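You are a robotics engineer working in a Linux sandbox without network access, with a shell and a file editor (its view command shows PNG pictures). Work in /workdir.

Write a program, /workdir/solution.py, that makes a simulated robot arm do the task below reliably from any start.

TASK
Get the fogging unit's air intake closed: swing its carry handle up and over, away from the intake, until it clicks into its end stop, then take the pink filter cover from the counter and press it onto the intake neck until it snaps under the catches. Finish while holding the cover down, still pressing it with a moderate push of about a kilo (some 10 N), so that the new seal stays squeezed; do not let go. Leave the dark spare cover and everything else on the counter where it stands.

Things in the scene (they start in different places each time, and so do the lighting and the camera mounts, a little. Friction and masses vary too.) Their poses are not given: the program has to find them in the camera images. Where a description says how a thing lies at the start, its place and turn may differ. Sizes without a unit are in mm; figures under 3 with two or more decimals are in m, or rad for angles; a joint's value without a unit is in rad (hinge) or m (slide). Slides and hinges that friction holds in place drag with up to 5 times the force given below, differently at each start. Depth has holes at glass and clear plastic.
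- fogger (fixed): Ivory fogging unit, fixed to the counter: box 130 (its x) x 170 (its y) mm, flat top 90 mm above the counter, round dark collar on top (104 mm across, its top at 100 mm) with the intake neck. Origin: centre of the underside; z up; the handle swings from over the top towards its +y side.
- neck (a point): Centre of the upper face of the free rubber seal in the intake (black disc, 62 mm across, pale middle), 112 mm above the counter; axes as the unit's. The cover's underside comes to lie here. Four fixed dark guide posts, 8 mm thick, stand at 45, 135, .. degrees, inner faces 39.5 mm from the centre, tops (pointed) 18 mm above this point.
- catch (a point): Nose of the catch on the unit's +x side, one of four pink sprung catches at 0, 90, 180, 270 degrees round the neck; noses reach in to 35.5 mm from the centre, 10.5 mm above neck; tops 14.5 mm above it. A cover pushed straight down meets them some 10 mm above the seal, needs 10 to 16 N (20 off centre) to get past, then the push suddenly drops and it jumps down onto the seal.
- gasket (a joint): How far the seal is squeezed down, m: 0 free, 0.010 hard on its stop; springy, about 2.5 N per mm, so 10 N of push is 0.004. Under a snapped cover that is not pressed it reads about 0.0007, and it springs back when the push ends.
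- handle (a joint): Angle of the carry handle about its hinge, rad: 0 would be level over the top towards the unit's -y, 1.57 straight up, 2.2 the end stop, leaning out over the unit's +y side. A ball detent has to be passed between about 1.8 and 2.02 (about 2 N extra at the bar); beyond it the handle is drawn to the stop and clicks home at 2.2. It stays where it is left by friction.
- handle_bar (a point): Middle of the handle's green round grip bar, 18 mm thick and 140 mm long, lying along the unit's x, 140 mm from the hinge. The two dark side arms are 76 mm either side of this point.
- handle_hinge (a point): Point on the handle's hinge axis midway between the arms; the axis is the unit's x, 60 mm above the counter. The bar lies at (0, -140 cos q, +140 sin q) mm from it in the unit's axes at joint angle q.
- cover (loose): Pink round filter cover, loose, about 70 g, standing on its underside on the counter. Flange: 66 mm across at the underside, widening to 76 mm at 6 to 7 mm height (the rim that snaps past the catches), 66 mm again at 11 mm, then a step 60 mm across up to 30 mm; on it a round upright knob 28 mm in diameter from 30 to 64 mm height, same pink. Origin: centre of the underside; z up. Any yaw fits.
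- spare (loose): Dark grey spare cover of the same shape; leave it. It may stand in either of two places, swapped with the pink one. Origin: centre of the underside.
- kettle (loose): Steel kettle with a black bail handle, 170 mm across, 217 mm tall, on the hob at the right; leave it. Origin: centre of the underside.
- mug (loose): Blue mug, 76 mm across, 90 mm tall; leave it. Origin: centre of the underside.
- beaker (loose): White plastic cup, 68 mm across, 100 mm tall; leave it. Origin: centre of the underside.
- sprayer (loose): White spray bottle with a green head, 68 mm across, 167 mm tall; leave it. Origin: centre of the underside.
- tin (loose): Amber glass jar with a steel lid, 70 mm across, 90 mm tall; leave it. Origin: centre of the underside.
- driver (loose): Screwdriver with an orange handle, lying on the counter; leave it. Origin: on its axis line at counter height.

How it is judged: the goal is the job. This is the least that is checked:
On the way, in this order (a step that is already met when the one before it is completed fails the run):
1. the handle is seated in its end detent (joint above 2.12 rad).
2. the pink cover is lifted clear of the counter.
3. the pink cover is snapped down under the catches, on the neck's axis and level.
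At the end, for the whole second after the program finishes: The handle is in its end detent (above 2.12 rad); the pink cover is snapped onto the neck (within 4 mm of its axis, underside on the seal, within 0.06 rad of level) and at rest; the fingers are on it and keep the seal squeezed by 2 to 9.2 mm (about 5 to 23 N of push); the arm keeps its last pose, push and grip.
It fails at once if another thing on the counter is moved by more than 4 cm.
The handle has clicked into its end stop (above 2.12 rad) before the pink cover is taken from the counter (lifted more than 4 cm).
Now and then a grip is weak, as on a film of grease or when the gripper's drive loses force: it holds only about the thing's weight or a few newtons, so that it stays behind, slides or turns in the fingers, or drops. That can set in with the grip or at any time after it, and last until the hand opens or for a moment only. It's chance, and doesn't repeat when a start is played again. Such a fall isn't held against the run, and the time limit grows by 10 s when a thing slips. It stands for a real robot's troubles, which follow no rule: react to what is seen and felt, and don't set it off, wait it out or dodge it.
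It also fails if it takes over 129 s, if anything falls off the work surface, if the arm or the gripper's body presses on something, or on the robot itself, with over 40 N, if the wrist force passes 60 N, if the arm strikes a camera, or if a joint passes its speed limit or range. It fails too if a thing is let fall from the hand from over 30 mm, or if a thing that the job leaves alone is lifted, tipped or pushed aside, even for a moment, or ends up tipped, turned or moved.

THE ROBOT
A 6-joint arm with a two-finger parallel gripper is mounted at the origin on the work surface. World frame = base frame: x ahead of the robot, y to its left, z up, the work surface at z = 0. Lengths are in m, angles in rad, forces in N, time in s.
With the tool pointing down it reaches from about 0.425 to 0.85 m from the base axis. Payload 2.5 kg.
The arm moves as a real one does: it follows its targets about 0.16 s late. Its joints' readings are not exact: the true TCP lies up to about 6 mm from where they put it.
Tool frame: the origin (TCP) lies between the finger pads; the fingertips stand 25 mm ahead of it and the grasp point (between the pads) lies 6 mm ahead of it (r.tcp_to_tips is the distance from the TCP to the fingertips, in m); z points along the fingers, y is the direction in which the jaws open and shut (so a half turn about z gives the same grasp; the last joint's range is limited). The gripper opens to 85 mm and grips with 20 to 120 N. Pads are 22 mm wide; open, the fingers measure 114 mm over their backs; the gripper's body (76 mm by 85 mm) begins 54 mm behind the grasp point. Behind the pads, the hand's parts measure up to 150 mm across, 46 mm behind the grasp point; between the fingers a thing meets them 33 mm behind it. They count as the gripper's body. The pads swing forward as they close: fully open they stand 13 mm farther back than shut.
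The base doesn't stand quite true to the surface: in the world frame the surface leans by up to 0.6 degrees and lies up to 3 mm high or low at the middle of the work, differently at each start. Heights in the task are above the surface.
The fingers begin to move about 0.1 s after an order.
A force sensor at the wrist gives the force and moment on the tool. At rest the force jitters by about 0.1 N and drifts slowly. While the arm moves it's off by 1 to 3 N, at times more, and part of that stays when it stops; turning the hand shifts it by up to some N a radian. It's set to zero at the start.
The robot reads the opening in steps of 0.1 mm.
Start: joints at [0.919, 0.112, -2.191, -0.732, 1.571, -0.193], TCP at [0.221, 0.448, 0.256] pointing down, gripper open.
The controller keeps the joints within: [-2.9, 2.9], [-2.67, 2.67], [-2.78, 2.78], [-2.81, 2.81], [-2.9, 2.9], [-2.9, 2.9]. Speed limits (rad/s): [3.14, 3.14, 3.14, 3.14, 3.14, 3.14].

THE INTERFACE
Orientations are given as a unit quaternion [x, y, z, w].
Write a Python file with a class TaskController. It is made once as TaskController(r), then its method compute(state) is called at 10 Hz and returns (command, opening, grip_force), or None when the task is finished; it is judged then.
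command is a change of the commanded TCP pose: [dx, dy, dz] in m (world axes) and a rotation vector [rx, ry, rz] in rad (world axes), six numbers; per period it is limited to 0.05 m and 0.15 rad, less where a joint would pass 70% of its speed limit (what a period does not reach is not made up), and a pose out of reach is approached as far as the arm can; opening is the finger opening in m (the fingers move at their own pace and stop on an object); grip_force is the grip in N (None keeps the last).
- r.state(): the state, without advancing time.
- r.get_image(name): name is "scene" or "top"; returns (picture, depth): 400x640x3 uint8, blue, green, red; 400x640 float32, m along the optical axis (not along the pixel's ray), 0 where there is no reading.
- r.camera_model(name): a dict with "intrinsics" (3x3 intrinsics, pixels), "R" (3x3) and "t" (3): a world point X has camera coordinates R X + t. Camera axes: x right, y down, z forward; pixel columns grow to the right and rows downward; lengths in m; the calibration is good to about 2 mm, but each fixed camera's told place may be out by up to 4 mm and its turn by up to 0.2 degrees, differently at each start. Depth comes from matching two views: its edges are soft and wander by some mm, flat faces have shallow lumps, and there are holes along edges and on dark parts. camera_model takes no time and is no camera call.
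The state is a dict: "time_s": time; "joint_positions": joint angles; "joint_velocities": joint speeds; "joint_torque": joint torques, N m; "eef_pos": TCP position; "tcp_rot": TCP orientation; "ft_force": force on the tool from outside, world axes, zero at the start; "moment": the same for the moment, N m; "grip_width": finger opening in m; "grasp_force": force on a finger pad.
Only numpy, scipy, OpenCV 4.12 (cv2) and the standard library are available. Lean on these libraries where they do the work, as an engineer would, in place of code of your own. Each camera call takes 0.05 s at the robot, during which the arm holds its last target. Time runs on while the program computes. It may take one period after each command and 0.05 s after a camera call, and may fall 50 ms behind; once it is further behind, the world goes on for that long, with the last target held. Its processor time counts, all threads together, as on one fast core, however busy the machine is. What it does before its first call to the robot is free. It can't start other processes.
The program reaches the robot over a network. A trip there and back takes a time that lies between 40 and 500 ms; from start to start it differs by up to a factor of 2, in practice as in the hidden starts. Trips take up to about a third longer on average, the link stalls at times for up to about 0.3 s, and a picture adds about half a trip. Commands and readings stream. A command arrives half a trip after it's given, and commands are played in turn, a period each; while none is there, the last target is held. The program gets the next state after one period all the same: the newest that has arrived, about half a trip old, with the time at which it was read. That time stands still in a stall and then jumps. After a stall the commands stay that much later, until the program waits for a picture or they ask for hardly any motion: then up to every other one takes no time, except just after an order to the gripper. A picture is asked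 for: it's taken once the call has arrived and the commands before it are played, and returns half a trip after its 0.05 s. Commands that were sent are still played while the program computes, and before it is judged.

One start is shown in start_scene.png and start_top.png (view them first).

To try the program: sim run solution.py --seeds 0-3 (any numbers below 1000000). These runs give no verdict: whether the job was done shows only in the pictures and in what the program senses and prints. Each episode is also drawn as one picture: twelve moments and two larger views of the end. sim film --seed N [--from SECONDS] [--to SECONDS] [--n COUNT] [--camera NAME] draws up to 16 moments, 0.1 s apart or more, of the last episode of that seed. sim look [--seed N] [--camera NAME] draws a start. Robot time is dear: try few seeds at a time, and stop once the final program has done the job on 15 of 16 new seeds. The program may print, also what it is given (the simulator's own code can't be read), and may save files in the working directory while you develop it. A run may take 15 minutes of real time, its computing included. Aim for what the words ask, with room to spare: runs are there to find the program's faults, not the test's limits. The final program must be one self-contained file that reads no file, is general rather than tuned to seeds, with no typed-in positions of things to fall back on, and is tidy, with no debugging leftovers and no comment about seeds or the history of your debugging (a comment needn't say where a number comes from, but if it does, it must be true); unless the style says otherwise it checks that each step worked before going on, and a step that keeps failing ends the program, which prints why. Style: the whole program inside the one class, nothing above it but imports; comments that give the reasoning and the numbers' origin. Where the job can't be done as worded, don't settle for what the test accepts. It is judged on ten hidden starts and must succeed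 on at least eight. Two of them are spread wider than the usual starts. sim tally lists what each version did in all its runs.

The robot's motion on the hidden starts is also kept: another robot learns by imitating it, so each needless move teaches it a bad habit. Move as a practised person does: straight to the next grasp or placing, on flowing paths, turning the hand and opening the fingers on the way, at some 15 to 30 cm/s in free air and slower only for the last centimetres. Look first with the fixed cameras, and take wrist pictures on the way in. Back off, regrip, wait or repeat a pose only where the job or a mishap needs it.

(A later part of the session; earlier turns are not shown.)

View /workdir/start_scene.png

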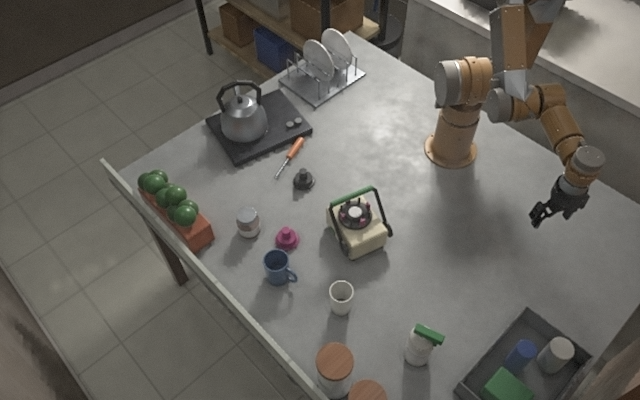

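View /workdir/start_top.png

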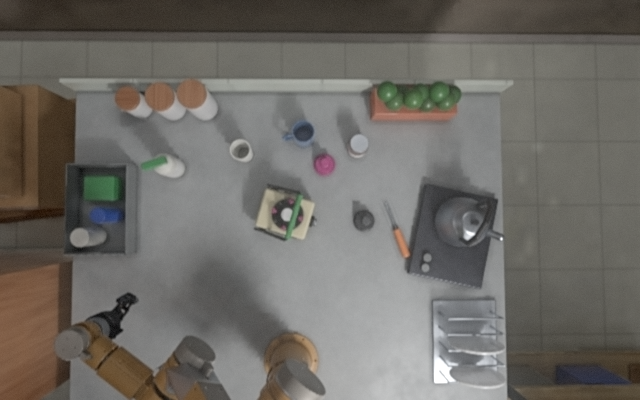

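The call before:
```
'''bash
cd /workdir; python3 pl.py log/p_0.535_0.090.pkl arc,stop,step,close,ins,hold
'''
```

```text
arc      5.31 [534.8  89.2 190.6] [ 3.2 -9.9 38.3] [-2.2 -0.7 -0.3] 60.0 0
arc      5.41 [534.0  93.1 190.6] [  3.5 -11.6  29.8] [-2.1 -1.1 -1.3] 60.0 0
arc      5.47 [533.0  97.7 190.6] [  4.2 -15.0  24.9] [-1.9 -0.6 -0.4] 60.0 0
arc      5.60 [532.2 101.6 190.6] [  4.3 -16.2  14.6] [-1.7 -0.0 -1.0] 60.0 0
arc      5.70 [531.9 103.2 190.6] [  4.3 -16.2   8.8] [-1.9 -0.7 -1.1] 60.0 0
arc      5.81 [531.9 103.2 190.6] [  4.1 -15.3   5.3] [-1.9 -0.7 -0.7] 60.0 0
arc      5.91 [530.3 110.6 194.2] [  5.7 -21.9   0.5] [-2.0 -0.4 -0.8] 60.0 0
arc      6.01 [528.7 118.3 197.5] [  7.0 -27.5  -2.9] [-1.8 -0.8 -0.3] 60.0 0
arc      6.09 [527.1 126.1 200.2] [  8.0 -32.3  -5.7] [-1.5 -0.5 -0.4] 60.0 0
arc      6.21 [525.4 134.1 202.5] [  8.5 -35.4  -8.1] [-1.8 -0.4 -0.2] 60.0 0
arc      6.28 [523.7 142.2 204.2] [ 10.1 -42.7  -9.7] [-1.5 -7.7  1.6] 60.0 3
arc      6.38 [522.0 150.5 205.5] [ 11.8 -49.1 -10.6] [-1.6 -7.2  2.3] 60.0 3
arc      6.48 [520.2 158.8 206.3] [ 13.4 -56.2 -11.2] [ 0.1 -8.7  2.0] 60.0 3
arc      6.59 [518.5 167.2 206.6] [ 13.9 -58.4  -9.4] [-0.6 -7.5  2.5] 60.0 3
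arc      6.70 [516.7 175.6 206.4] [ 14.0 -58.6  -5.9] [-1.7 -8.5  3.4] 60.0 3
arc      6.81 [515.0 183.9 205.8] [ 13.9 -58.3  -2.4] [-0.7 -5.8  1.6] 60.0 3
arc      6.89 [513.3 192.1 205.1] [ 14.2 -59.6   0.3] [-0.2 -6.6  2.5] 60.0 2
arc      6.99 [512.8 194.7 204.8] [ 12.9 -53.9   2.3] [ 0.5 -5.3  2.6] 60.0 2
arc      7.10 [512.2 197.4 204.4] [ 11.1 -47.5   3.7] [ 0.8 -4.1  2.5] 60.0 2
arc      7.20 [511.6 200.1 204.0] [  9.6 -41.5   5.3] [ 2.1 -2.7 -1.4] 60.0 2
arc      7.28 [511.1 202.8 203.5] [  8.6 -37.2   6.3] [ 3.0 -4.5 -1.3] 60.0 2
arc      7.38 [510.5 205.5 202.9] [  7.5 -31.4   6.9] [ 1.2 -3.6  0.7] 60.0 2
arc      7.48 [509.9 208.1 202.3] [  6.4 -25.5   7.3] [-0.1 -3.8  3.4] 60.0 2
arc      7.59 [509.4 210.8 201.7] [  5.1 -20.0   7.2] [-0.5 -3.0  2.2] 60.0 2
arc      7.68 [508.8 213.4 201.0] [  4.9 -19.0   7.4] [-0.4 -4.2  2.9] 60.0 2
arc      7.81 [508.3 216.1 200.2] [  4.7 -18.0   7.6] [-0.9 -3.1  3.1] 60.0 2
arc      7.89 [507.7 218.7 199.4] [  4.7 -18.3   8.1] [-0.9 -3.4  2.4] 60.0 2
arc      7.99 [507.2 221.3 198.5] [  4.7 -18.1   8.5] [-1.0 -3.2  3.3] 60.0 2
arc      8.11 [506.7 223.9 197.6] [  4.7 -17.7   8.8] [-1.5 -4.3  3.4] 60.0 2
arc      8.20 [506.1 226.5 196.6] [  4.8 -18.1   9.3] [-1.8 -4.8  3.6] 60.0 2
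arc      8.28 [505.6 229.0 195.5] [  4.9 -18.3   9.8] [-2.2 -4.9  4.1] 60.0 2
arc      8.41 [505.1 231.5 194.4] [  4.7 -17.4  10.0] [-1.1 -5.0  4.0] 60.0 2
arc      8.49 [504.5 234.0 193.3] [  4.8 -17.6  10.6] [-0.8 -4.4  3.2] 60.0 2
arc      8.56 [504.0 236.5 192.1] [  4.9 -18.2  11.2] [-1.2 -4.4  3.3] 60.0 2
arc      8.69 [503.5 239.0 190.9] [  4.6 -17.0  11.3] [-0.7 -4.3  2.9] 60.0 2
arc      8.79 [503.0 241.4 189.6] [  4.6 -16.8  11.6] [-0.0 -3.8  2.9] 60.0 2
arc      8.89 [502.5 243.8 188.2] [  4.5 -16.6  11.9] [-0.4 -4.2  2.6] 60.0 2
arc      8.99 [502.0 246.2 186.8] [  4.4 -16.4  12.3] [-0.3 -3.6  2.5] 60.0 2
arc      9.08 [502.0 246.2 186.8] [  3.9 -14.1  11.2] [-0.1 -3.6  2.4] 60.0 2
arc      9.20 [502.0 246.2 186.8] [  3.2 -11.1   9.9] [ 0.1 -2.9  2.7] 60.0 1
arc      9.28 [502.0 246.2 186.8] [ 2.7 -9.0  8.8] [-0.2 -2.6  2.4] 60.0 1
arc      9.42 [502.0 246.2 186.8] [ 2.0 -5.7  7.2] [-0.8 -2.4  1.8] 60.0 1
arc      9.50 [502.0 246.2 186.8] [ 1.6 -3.7  6.1] [-0.9 -2.5  1.6] 60.0 1
stop     9.60 [502.0 246.2 186.8] [ 1.1 -1.4  4.9] [-1.2 -2.0  2.2] 60.0 1
stop    10.43 [502.0 246.2 186.8] [0.6 1.1 3.3] [-2.0 -1.7  0.9] 60.0 1
stop    10.53 [502.0 246.2 186.8] [0.6 1.1 3.3] [-2.0 -1.8  0.4] 60.0 1
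stop    10.59 [502.0 246.2 186.8] [0.6 1.1 3.3] [-2.4 -1.7  0.4] 60.0 1
stop    10.64 [502.0 246.2 186.8] [0.6 1.1 3.3] [-2.3 -1.9  0.5] 60.0 1
stop    10.82 [502.0 246.2 186.8] [0.6 1.0 3.3] [-2.6 -1.6  0.2] 60.0 1
stop    10.90 [502.0 246.2 186.8] [0.7 1.0 3.3] [-2.5 -1.7  0.4] 60.0 1
stop    11.03 [502.0 246.2 186.8] [0.7 1.0 3.3] [-2.6 -1.5  0.3] 60.0 1
stop    11.11 [502.0 246.2 186.8] [0.7 1.1 3.3] [-2.5 -1.5  0.3] 60.0 1
stop    11.21 [502.0 246.2 186.8] [0.7 1.0 3.3] [-2.7 -1.6  0.2] 60.0 1
stop    11.31 [501.9 246.8 186.8] [0.8 0.5 3.4] [-2.6 -1.6 -0.2] 60.0 1
stop    11.44 [501.8 247.4 186.8] [ 0.9 -0.1  3.4] [-2.4 -1.7 -0.2] 60.0 1
stop    11.49 [501.6 247.9 186.8] [ 1.1 -0.7  3.4] [-2.5 -1.6 -0.3] 60.0 1
stop    11.62 [501.5 248.5 186.8] [ 1.2 -1.3  3.4] [-2.5 -1.6 -0.3] 60.0 1
stop    11.71 [501.4 249.1 186.8] [ 1.3 -1.9  3.4] [-2.4 -1.5 -0.2] 60.0 1
stop    11.81 [501.3 249.7 186.8] [ 1.4 -2.5  3.4] [-2.6 -1.5 -0.3] 60.0 1
stop    11.91 [501.1 250.3 186.8] [ 1.6 -3.0  3.4] [-2.2 -2.2 -0.9] 60.0 1
stop    12.02 [501.0 250.9 186.8] [ 1.7 -3.5  3.4] [-1.5 -4.1 -1.8] 60.0 2
stop    12.12 [500.9 251.5 186.8] [ 1.7 -3.7  3.2] [-0.8 -5.1 -3.1] 60.0 2
stop    12.23 [500.8 252.1 186.8] [ 1.7 -3.8  3.0] [ 0.1 -5.6 -4.7] 60.0 3
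stop    12.32 [500.7 252.6 186.8] [ 1.7 -3.8  3.0] [-0.5 -5.4 -4.3] 60.0 3
stop    12.43 [500.5 253.2 186.8] [ 1.7 -3.8  3.1] [-0.7 -6.0 -4.3] 60.0 3
stop    12.52 [500.4 253.8 186.8] [ 1.7 -4.0  3.0] [-0.6 -5.9 -4.6] 60.0 3
stop    12.62 [500.3 254.4 186.8] [ 1.8 -3.8  3.2] [-1.3 -4.9 -3.6] 60.0 2
stop    12.73 [500.2 255.0 186.8] [ 1.8 -3.9  3.1] [-1.0 -5.7 -4.3] 60.0 3
stop    12.81 [500.0 255.6 186.8] [ 1.9 -4.2  3.1] [-0.8 -5.8 -4.7] 60.0 3
stop    12.89 [499.9 256.2 186.8] [ 2.0 -4.3  3.2] [-1.0 -5.9 -4.3] 60.0 3
stop    13.01 [499.8 256.8 186.8] [ 2.0 -4.2  3.2] [-0.7 -5.5 -4.4] 60.0 3
stop    13.13 [499.7 257.3 186.8] [ 1.9 -4.2  3.1] [-0.8 -5.0 -3.6] 60.0 3
stop    13.23 [499.5 257.9 186.8] [ 2.0 -4.0  3.3] [-1.0 -5.1 -3.7] 60.0 2
stop    13.33 [499.4 258.5 186.8] [ 2.0 -4.0  3.3] [-0.8 -5.4 -4.1] 60.0 3
stop    13.43 [499.3 259.1 186.8] [ 2.0 -4.1  3.3] [-0.7 -5.5 -4.2] 60.0 3
stop    13.53 [499.2 259.7 186.8] [ 2.0 -4.0  3.3] [-1.1 -4.8 -3.7] 60.0 2
stop    13.63 [499.1 260.3 186.8] [ 2.0 -4.0  3.3] [-0.7 -5.8 -4.4] 60.0 3
stop    13.72 [498.9 260.9 186.8] [ 2.1 -4.5  3.3] [-0.6 -7.1 -4.2] 60.0 3
stop    13.81 [498.8 261.5 186.8] [ 2.2 -5.0  3.2] [-0.5 -8.4 -4.0] 60.0 4
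stop    13.91 [498.8 261.5 186.8] [ 2.3 -4.9  3.2] [-0.5 -9.7 -3.6] 60.0 5
stop    14.03 [498.8 261.5 186.8] [ 2.3 -4.9  3.1] [ -0.6 -11.4  -3.5] 60.0 5
stop    14.13 [498.8 261.5 186.8] [ 2.3 -4.8  3.1] [ -1.1 -12.5  -3.1] 60.0 6
stop    14.23 [498.8 261.5 186.8] [ 2.3 -4.7  3.0] [ -1.0 -13.9  -2.6] 60.0 7
stop    14.32 [498.8 261.5 186.8] [ 2.3 -4.7  2.9] [ -1.2 -15.0  -2.4] 60.0 7
stop    14.41 [498.8 261.5 186.8] [ 2.3 -4.6  2.9] [ -1.4 -16.1  -2.5] 60.0 8
stop    14.44 [498.8 261.5 186.8] [ 2.3 -4.6  2.9] [ -1.5 -16.6  -2.6] 60.0 8
stop    14.63 [498.8 261.5 186.8] [ 2.3 -4.5  2.8] [ -1.4 -18.1  -2.1] 60.0 9
stop    14.72 [498.8 261.5 186.8] [ 2.4 -4.5  2.8] [ -1.7 -17.8  -1.9] 60.0 9
stop    14.83 [498.8 261.5 186.8] [ 2.4 -4.5  2.8] [ -1.6 -17.8  -1.9] 60.0 9
step    20.10 [ 570.4 -238.3   68.0] [ 0.9  0.9 45.8] [-2.6  0.4 -0.7] 50.0 0
step    20.94 [ 570.4 -238.3   68.0] [1.0 0.9 4.0] [-2.1 -0.3  0.0] 50.0 0
step    21.04 [ 570.4 -238.3   68.0] [0.9 0.9 3.8] [-2.3 -0.3  0.4] 50.0 0
step    21.12 [ 570.4 -238.3   68.0] [0.9 0.9 3.7] [-2.1 -0.3  0.1] 50.0 0
step    21.27 [ 570.4 -238.3   68.0] [0.9 0.9 3.6] [-1.8 -0.4  0.1] 50.0 0
step    21.35 [ 570.4 -238.3   68.0] [0.9 1.0 3.6] [-2.2 -0.2  0.1] 50.0 0
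step    21.43 [ 570.4 -238.3   68.0] [0.8 1.0 3.6] [-2.0 -0.3  0.3] 50.0 0
step    21.52 [ 570.4 -238.3   68.0] [0.8 1.0 3.5] [-2.2 -0.3  0.3] 50.0 0
step    21.65 [ 570.4 -238.3   68.0] [0.8 1.0 3.5] [-2.1 -0.1  0.2] 50.0 0
step    21.71 [ 570.4 -238.3   68.0] [0.8 1.0 3.5] [-2.1 -0.3  0.2] 50.0 0
step    21.84 [ 570.4 -238.3   67.5] [0.8 1.0 4.0] [-2.3 -0.2  0.2] 50.0 0
step    21.93 [ 570.4 -238.3   67.0] [0.9 1.0 4.5] [-2.1 -0.2  0.1] 50.0 0
step    22.03 [ 570.4 -238.3   66.5] [0.8 1.0 5.0] [-2.1 -0.1  0.1] 50.0 0
step    22.16 [ 570.4 -238.3   66.0] [0.8 1.0 5.5] [-2.0 -0.3  0.2] 50.0 0
step    22.24 [ 570.4 -238.3   65.5] [0.8 1.0 6.0] [-2.0 -0.3  0.3] 50.0 0
step    22.37 [ 570.4 -238.3   65.0] [0.8 1.0 6.5] [-2.1 -0.2  0.3] 50.0 0
step    22.46 [ 570.4 -238.3   64.5] [0.8 1.0 6.7] [-1.8 -0.5  0.2] 50.0 0
step    22.53 [ 570.4 -238.3   64.0] [0.7 1.0 6.8] [-2.1 -0.2  0.3] 50.0 0
step    22.57 [ 570.4 -238.3   63.5] [0.7 1.1 7.1] [-2.0 -0.1  0.1] 50.0 0
step    22.76 [ 570.4 -238.3   63.0] [0.7 1.0 6.7] [-2.0 -0.3  0.5] 50.0 0
step    22.83 [ 570.4 -238.3   62.5] [0.8 1.0 6.8] [-2.0 -0.1  0.3] 50.0 0
step    22.97 [ 570.4 -238.3   62.0] [0.8 1.0 6.7] [-2.0  0.1  0.3] 50.0 0
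step    23.03 [ 570.4 -238.3   61.5] [0.8 1.0 6.9] [-2.0 -0.1  0.0] 50.0 0
step    23.12 [ 570.4 -238.3   61.0] [0.8 1.0 6.9] [-2.0 -0.0  0.1] 50.0 0
step    23.25 [ 570.4 -238.3   60.5] [0.8 1.0 6.8] [-2.1 -0.2  0.3] 50.0 0
step    23.34 [ 570.4 -238.3   60.0] [0.8 1.0 6.9] [-2.5 -0.2  0.3] 50.0 0
step    23.41 [ 570.4 -238.3   59.5] [0.8 1.0 7.0] [-2.2 -0.2  0.4] 50.0 0
step    23.51 [ 570.4 -238.3   59.0] [0.8 1.0 7.0] [-1.9 -0.1  0.2] 50.0 0
step    23.66 [ 570.4 -238.3   58.5] [0.8 1.0 6.8] [-2.1 -0.5  0.2] 50.0 0
step    23.76 [ 570.4 -238.3   58.0] [0.8 1.0 6.9] [-2.0 -0.0  0.3] 50.0 0
step    23.80 [ 570.4 -238.3   57.5] [0.8 1.0 7.3] [-1.9 -0.2  0.3] 50.0 0
step    23.95 [ 570.4 -238.3   57.0] [0.8 1.0 7.0] [-1.9  0.3  0.2] 50.0 0
step    24.07 [ 570.4 -238.3   56.5] [0.8 1.0 6.9] [-1.9  0.0  0.0] 50.0 0
step    24.16 [ 570.4 -238.3   56.0] [0.8 1.0 6.9] [-2.2 -0.2  0.2] 50.0 0
step    24.26 [ 570.4 -238.3   55.5] [0.8 1.0 7.0] [-1.9 -0.1  0.3] 50.0 0
step    24.36 [ 570.4 -238.3   55.0] [0.8 1.0 7.0] [-2.0 -0.3  0.0] 50.0 0
step    24.44 [ 570.4 -238.3   54.5] [0.8 1.0 7.0] [-1.9 -0.2 -0.0] 50.0 0
step    24.51 [ 570.4 -238.3   54.0] [0.8 1.0 7.2] [-1.7 -0.1 -0.0] 50.0 0
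step    24.57 [ 570.4 -238.3   53.5] [0.8 1.0 7.4] [-2.2 -0.2  0.1] 50.0 0
step    24.72 [ 570.4 -238.3   53.0] [0.8 1.0 7.2] [-2.0  0.2  0.1] 50.0 0
step    24.86 [ 570.4 -238.3   52.5] [0.8 1.0 7.0] [-1.9 -0.2  0.3] 50.0 0
step    24.96 [ 570.4 -238.3   52.0] [0.8 1.0 7.0] [-1.7 -0.0  0.2] 50.0 0
step    25.06 [ 570.4 -238.3   51.5] [0.8 1.0 6.9] [-2.1  0.0 -0.0] 50.0 0
step    25.15 [ 570.4 -238.3   51.0] [0.8 1.0 7.0] [-1.9 -0.1  0.2] 50.0 0
step    25.25 [ 570.4 -238.3   50.5] [0.8 1.0 7.0] [-1.9 -0.1  0.3] 50.0 0
step    25.32 [ 570.4 -238.3   50.0] [0.8 1.0 7.1] [-1.7 -0.1  0.3] 50.0 0
step    25.45 [ 570.4 -238.3   49.5] [0.8 1.0 7.0] [-1.9 -0.3  0.2] 50.0 0
step    25.56 [ 570.4 -238.3   49.0] [0.9 0.9 7.1] [-2.2  0.0  1.1] 50.0 1
step    25.62 [ 570.4 -238.3   49.0] [1.1 0.8 7.1] [-2.4  0.6  2.5] 50.0 1
step    25.71 [ 570.4 -238.3   49.0] [1.3 0.6 7.0] [-2.4  0.4  4.0] 50.0 2
step    25.86 [ 570.4 -238.3   49.0] [1.8 0.3 6.9] [-2.9  0.9  7.3] 50.0 4
step    25.96 [ 570.4 -238.3   49.0] [2.1 0.1 6.9] [-3.0  0.8  8.7] 50.0 4
step    26.04 [ 570.4 -238.3   49.0] [ 2.4 -0.1  6.9] [-3.0  0.7  9.9] 50.0 5
step    26.16 [ 570.4 -238.3   49.0] [ 2.7 -0.3  6.8] [-3.1  0.6 11.3] 50.0 6
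step    26.23 [ 570.4 -238.3   49.0] [ 2.9 -0.4  6.8] [-2.9  0.7 11.9] 50.0 6
step    26.30 [ 570.4 -238.3   49.0] [ 3.0 -0.5  6.8] [-3.3  1.0 12.2] 50.0 6
step    26.46 [ 570.4 -238.3   49.0] [ 3.0 -0.5  6.8] [-3.1  0.9 12.3] 50.0 6
step    26.56 [ 570.4 -238.3   49.0] [ 3.0 -0.5  6.8] [-3.4  1.0 12.1] 50.0 6
step    26.66 [ 570.4 -238.3   49.8] [ 3.0 -0.5  6.0] [-3.1  1.0 12.2] 50.0 6
step    26.73 [ 570.4 -238.3   51.5] [ 3.0 -0.5  4.3] [-3.3  1.0 12.2] 50.0 6
step    26.77 [ 570.4 -238.3   53.2] [ 3.0 -0.5  2.6] [-3.3  1.0 12.3] 50.0 6
step    26.97 [ 570.4 -238.3   54.0] [ 3.0 -0.5  1.8] [-3.5  1.1 12.2] 50.0 6
close   27.04 [ 570.4 -238.3   54.0] [ 3.0 -0.5  1.8] [-3.3  1.0 12.3] 50.0 6
close   27.16 [ 570.4 -238.3   54.0] [ 3.0 -0.5  1.8] [-3.2  1.2 12.0] 50.0 6
close   27.23 [ 570.4 -238.3   54.0] [ 3.0 -0.5  1.8] [-3.1  0.8 12.3] 50.0 6
close   27.33 [ 570.4 -238.3   54.0] [ 3.0 -0.5  1.8] [-3.3  0.9 12.2] 50.0 6
close   27.46 [ 570.4 -238.3   54.0] [ 2.6 -0.3  2.0] [-1.6 -0.8  4.3] 50.0 2
close   27.55 [ 570.4 -238.3   54.0] [1.7 0.3 2.1] [-1.4 -0.8  1.9] 50.0 1
close   27.64 [ 570.4 -238.3   54.0] [0.8 0.7 2.3] [-2.8 -1.6  2.7] 48.6 2
close   27.72 [ 570.4 -238.3   54.0] [1.4 0.2 3.8] [-2.7 -1.3  5.9] 38.1 3
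close   27.82 [ 570.4 -238.3   54.0] [2.0 0.2 4.9] [-1.8 -0.7  6.4] 27.0 42
close   27.93 [ 570.4 -238.3   54.0] [2.0 0.2 4.9] [-1.3 -0.3  6.5] 27.0 43
close   28.06 [ 570.4 -238.3   54.0] [1.9 0.2 4.7] [-1.8  0.1  6.2] 27.9 4
close   28.15 [ 570.4 -238.3   54.0] [1.9 0.2 4.7] [-1.6  0.0  6.0] 27.9 4
ins     38.36 [534.1  89.8 189.5] [0.9 1.0 4.1] [-2.0 -0.1  0.4] 0.0 0
ins     38.45 [534.1  89.8 189.0] [0.8 1.0 4.6] [-2.0 -0.1  0.3] 0.0 0
ins     38.63 [534.1  89.8 188.5] [0.8 1.0 5.0] [-2.0 -0.0  0.2] 0.0 0
ins     38.73 [534.1  89.8 188.0] [0.8 1.0 5.5] [-2.1 -0.1  0.2] 0.0 0
ins     38.83 [534.1  89.8 187.5] [0.8 1.0 6.0] [-1.8  0.0  0.1] 0.0 0
ins     38.92 [534.1  89.8 187.0] [0.8 1.0 6.5] [-2.1 -0.1  0.1] 0.0 0
ins     38.92 [534.1  89.8 186.5] [0.8 1.0 7.0] [-2.1 -0.1  0.1] 0.0 0
ins     38.92 [534.1  89.8 186.0] [0.8 1.0 7.5] [-2.1 -0.1  0.1] 0.0 0
ins     39.23 [534.1  89.8 185.5] [0.8 1.0 6.7] [-2.1  0.2  0.1] 0.0 0
ins     39.33 [534.1  89.8 185.0] [0.8 1.0 6.7] [-2.2  0.2  0.1] 0.0 0
ins     39.44 [534.1  89.8 184.5] [0.8 1.0 7.0] [-2.1  0.0  0.2] 0.0 0
ins     39.53 [534.1  89.8 184.0] [0.9 1.0 7.4] [-2.0 -0.2  0.4] 0.0 0
ins     39.60 [534.1  89.8 183.5] [0.8 1.0 7.5] [-2.1 -0.4  0.3] 0.0 0
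ins     39.74 [534.1  89.8 183.0] [0.8 1.0 7.3] [-2.2  0.1  0.4] 0.0 0
ins     39.78 [534.1  89.8 182.5] [0.8 1.0 7.6] [-2.3 -0.1  0.3] 0.0 0
ins     39.85 [534.1  89.8 182.0] [0.8 1.0 7.8] [-2.1 -0.0  0.1] 0.0 0
ins     40.02 [534.1  89.8 181.5] [0.8 1.0 7.4] [-2.1 -0.4  0.2] 0.0 0
ins     40.11 [534.1  89.8 181.0] [0.8 1.0 7.5] [-2.5 -0.2  0.1] 0.0 0
ins     40.19 [534.1  89.8 180.5] [0.8 1.0 7.6] [-2.1 -0.2  0.2] 0.0 0
ins     40.30 [534.1  89.8 180.0] [0.8 1.0 7.5] [-2.0 -0.2  0.1] 0.0 0
ins     40.44 [534.1  89.8 179.5] [0.8 1.0 7.3] [-2.3  0.0  0.2] 0.0 0
ins     40.52 [534.1  89.8 179.0] [0.8 1.0 7.5] [-2.1 -0.0  0.0] 0.0 0
ins     40.62 [534.1  89.8 178.5] [0.8 1.0 7.5] [-2.0 -0.1  0.2] 0.0 0
ins     40.72 [534.1  89.8 178.0] [0.8 1.0 7.5] [-1.9 -0.0  0.2] 0.0 0
ins     40.84 [534.1  89.8 177.5] [0.8 1.0 7.3] [-2.1  0.1  0.3] 0.0 0
ins     40.91 [534.1  89.8 177.0] [0.8 1.0 7.5] [-2.1  0.0  0.5] 0.0 0
ins     41.01 [534.1  89.8 176.5] [0.8 1.0 7.5] [-1.7  0.2  0.3] 0.0 0
ins     41.11 [534.1  89.8 176.0] [0.8 1.0 7.5] [-2.1 -0.1  0.3] 0.0 0
ins     41.18 [534.1  89.8 175.5] [0.8 1.0 7.6] [-1.7 -0.2  0.2] 0.0 0
ins     41.33 [534.1  89.8 175.0] [0.8 1.0 7.4] [-2.1 -0.0  0.6] 0.0 0
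ins     41.43 [534.1  89.8 174.5] [0.8 1.0 7.4] [-2.3  0.0  0.4] 0.0 0
ins     41.46 [534.1  89.8 174.0] [0.8 1.0 7.7] [-2.1 -0.3  1.0] 0.0 0
ins     41.64 [534.1  89.8 173.5] [0.8 1.0 7.3] [-2.2 -0.1 -0.0] 0.0 0
ins     41.74 [534.1  89.8 173.0] [0.8 1.0 7.3] [-2.2 -0.4  0.4] 0.0 0
ins     41.79 [534.1  89.8 172.5] [0.8 1.0 7.6] [-2.4 -0.2  0.7] 0.0 0
ins     41.92 [534.1  89.8 172.0] [0.8 0.9 7.4] [-2.2 -0.2  0.7] 0.0 0
ins     42.04 [534.1  89.8 171.5] [0.8 1.0 7.3] [-2.2  0.1  0.5] 0.0 0
ins     42.12 [534.1  89.8 171.0] [0.8 0.9 7.4] [-2.3 -0.2  0.5] 0.0 0
ins     42.21 [534.1  89.8 170.5] [0.8 0.9 7.5] [-2.0 -0.2  0.5] 0.0 0
ins     42.33 [534.1  89.8 170.0] [0.8 0.9 7.4] [-1.8 -0.0  0.5] 0.0 0
ins     42.44 [534.1  89.8 169.5] [0.8 0.9 7.3] [-2.4 -0.2  0.4] 0.0 0
ins     42.50 [534.1  89.8 169.0] [0.8 1.0 7.5] [-1.9 -0.5  0.3] 0.0 0
ins     42.60 [534.1  89.8 168.5] [0.8 1.0 7.5] [-2.2 -0.1  0.2] 0.0 0
ins     42.73 [534.1  89.8 168.0] [0.8 0.9 7.4] [-2.3  0.1  0.5] 0.0 0
ins     42.83 [534.1  89.8 167.5] [0.8 0.9 7.4] [-2.2 -0.1  0.1] 0.0 0
ins     42.93 [534.1  89.8 167.0] [0.8 0.9 7.4] [-2.3 -0.3 -0.1] 0.0 0
ins     43.03 [534.1  89.8 166.5] [0.8 0.9 7.4] [-2.1 -0.3  0.3] 0.0 0
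ins     43.12 [534.1  89.8 166.0] [0.8 1.0 7.5] [-2.4 -0.2  0.0] 0.0 0
ins     43.22 [534.1  89.8 165.5] [0.8 0.9 7.4] [-2.3 -0.1  0.4] 0.0 0
ins     43.33 [534.1  89.8 165.0] [0.8 0.9 7.4] [-2.3 -0.0  0.2] 0.0 0
ins     43.43 [534.1  89.8 164.5] [0.8 0.9 7.4] [-2.3 -0.2  0.3] 0.0 0
ins     43.52 [534.1  89.8 164.0] [0.8 1.0 7.4] [-2.2 -0.0  0.3] 0.0 0
ins     43.60 [534.1  89.8 163.5] [0.8 1.0 7.5] [-2.1 -0.3  0.2] 0.0 0
ins     43.68 [534.1  89.8 163.0] [0.8 0.9 7.6] [-2.1 -0.4  0.4] 0.0 0
ins     43.83 [534.1  89.8 162.5] [0.8 0.9 7.4] [-1.9 -0.0  0.0] 0.0 0
ins     43.91 [534.1  89.8 162.0] [0.8 0.9 7.5] [-2.1 -0.5  0.2] 0.0 0
ins     44.01 [534.1  89.8 161.5] [0.8 1.0 7.5] [-2.1 -0.4  0.4] 0.0 0
ins     44.12 [534.1  89.8 161.0] [0.8 1.0 7.5] [-2.2 -0.3  0.3] 0.0 0
ins     44.22 [534.1  89.8 160.5] [0.8 1.0 7.5] [-2.0 -0.5  0.4] 0.0 0
ins     44.33 [534.1  89.8 160.0] [0.8 1.0 7.4] [-2.2 -0.2  0.2] 0.0 0
ins     44.42 [534.1  89.8 159.5] [0.8 1.0 7.4] [-2.1 -0.0  0.3] 0.0 0
ins     44.52 [534.1  89.8 159.0] [0.8 1.0 7.4] [-2.1 -0.1  0.4] 0.0 0
ins     44.62 [534.1  89.8 158.5] [0.8 1.0 7.4] [-1.7 -0.4  0.3] 0.0 0
ins     44.72 [534.1  89.8 158.0] [0.8 1.0 7.4] [-2.2 -0.2 -0.2] 0.0 0
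ins     44.82 [534.1  89.8 157.5] [0.8 1.0 7.4] [-1.9 -0.5  0.0] 0.0 0
ins     44.92 [534.1  89.8 157.0] [0.8 1.0 7.4] [-2.1 -0.3 -0.2] 0.0 0
ins     44.98 [534.1  89.8 156.5] [0.8 1.0 7.6] [-2.1 -0.5 -0.1] 0.0 0
ins     45.12 [534.1  89.8 156.0] [0.8 1.0 7.4] [-2.1 -0.1  0.3] 0.0 0
ins     45.24 [534.1  89.8 155.5] [0.8 1.0 7.3] [-2.4 -0.1  0.2] 0.0 0
ins     45.33 [534.1  89.8 155.0] [0.8 1.0 7.4] [-2.1 -0.2  0.1] 0.0 0
ins     45.41 [534.1  89.8 154.5] [0.8 1.0 7.5] [-2.0  0.0  0.3] 0.0 0
ins     45.52 [534.1  89.8 154.0] [0.8 1.0 7.4] [-2.1 -0.3  0.0] 0.0 0
ins     45.64 [534.1  89.8 153.5] [0.8 1.0 7.3] [-1.7 -0.3 -0.0] 0.0 0
ins     45.73 [534.1  89.8 153.0] [0.8 1.0 7.4] [-2.2 -0.4 -0.1] 0.0 0
ins     45.84 [534.1  89.8 152.5] [0.8 1.0 7.3] [-2.2 -0.6  0.3] 0.0 0
ins     45.94 [534.1  89.8 152.0] [0.8 1.0 7.3] [-2.0 -0.4  0.5] 0.0 0
ins     46.03 [534.1  89.8 151.5] [0.8 1.0 7.4] [-2.0 -0.1  0.3] 0.0 0
ins     46.12 [534.1  89.8 151.0] [0.8 1.0 7.4] [-2.1  0.1  0.1] 0.0 0
ins     46.23 [534.1  89.8 150.5] [0.8 1.0 7.4] [-2.1 -0.0  0.3] 0.0 0
ins     46.33 [534.1  89.8 150.0] [0.8 1.0 7.4] [-2.1 -0.1  0.4] 0.0 0
hold    46.43 [534.1  89.8 150.0] [0.8 1.0 6.9] [-2.5 -0.2 -0.0] 0.0 0
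hold    46.50 [534.1  89.8 150.0] [0.8 1.0 6.5] [-2.5 -0.1  0.5] 0.0 0
hold    46.64 [534.1  89.8 150.0] [0.8 1.0 5.8] [-2.2 -0.6  0.1] 0.0 0
hold    46.74 [534.1  89.8 150.0] [0.8 1.0 5.3] [-2.1 -0.5  0.3] 0.0 0
hold    46.81 [534.1  89.8 150.0] [0.8 1.0 5.0] [-2.0 -0.3  0.2] 0.0 0
hold    46.91 [534.1  89.8 150.0] [0.8 1.0 4.5] [-2.3 -0.3  0.2] 0.0 0
hold    47.04 [534.1  89.8 150.0] [0.8 1.0 3.8] [-2.4 -0.1  0.3] 0.0 0
hold    47.12 [534.1  89.8 150.0] [0.8 1.0 3.6] [-2.1 -0.1  0.3] 0.0 0
hold    47.24 [534.1  89.8 150.0] [0.8 1.0 3.5] [-2.0 -0.2  0.4] 0.0 0
hold    47.33 [534.1  89.8 150.0] [0.8 1.0 3.5] [-2.1 -0.3  0.5] 0.0 0
hold    47.43 [534.1  89.8 150.0] [0.8 1.0 3.5] [-2.1 -0.2  0.3] 0.0 0
hold    47.53 [534.1  89.8 150.0] [0.8 1.0 3.5] [-2.1 -0.1  0.4] 0.0 0
hold    47.62 [534.1  89.8 150.0] [0.8 1.0 3.5] [-2.2 -0.2  0.4] 0.0 0
hold    47.72 [534.1  89.8 150.0] [0.8 1.0 3.5] [-2.0 -0.3  0.3] 0.0 0
hold    47.83 [534.1  89.8 150.0] [0.8 1.0 3.5] [-2.1 -0.0  0.4] 0.0 0
```

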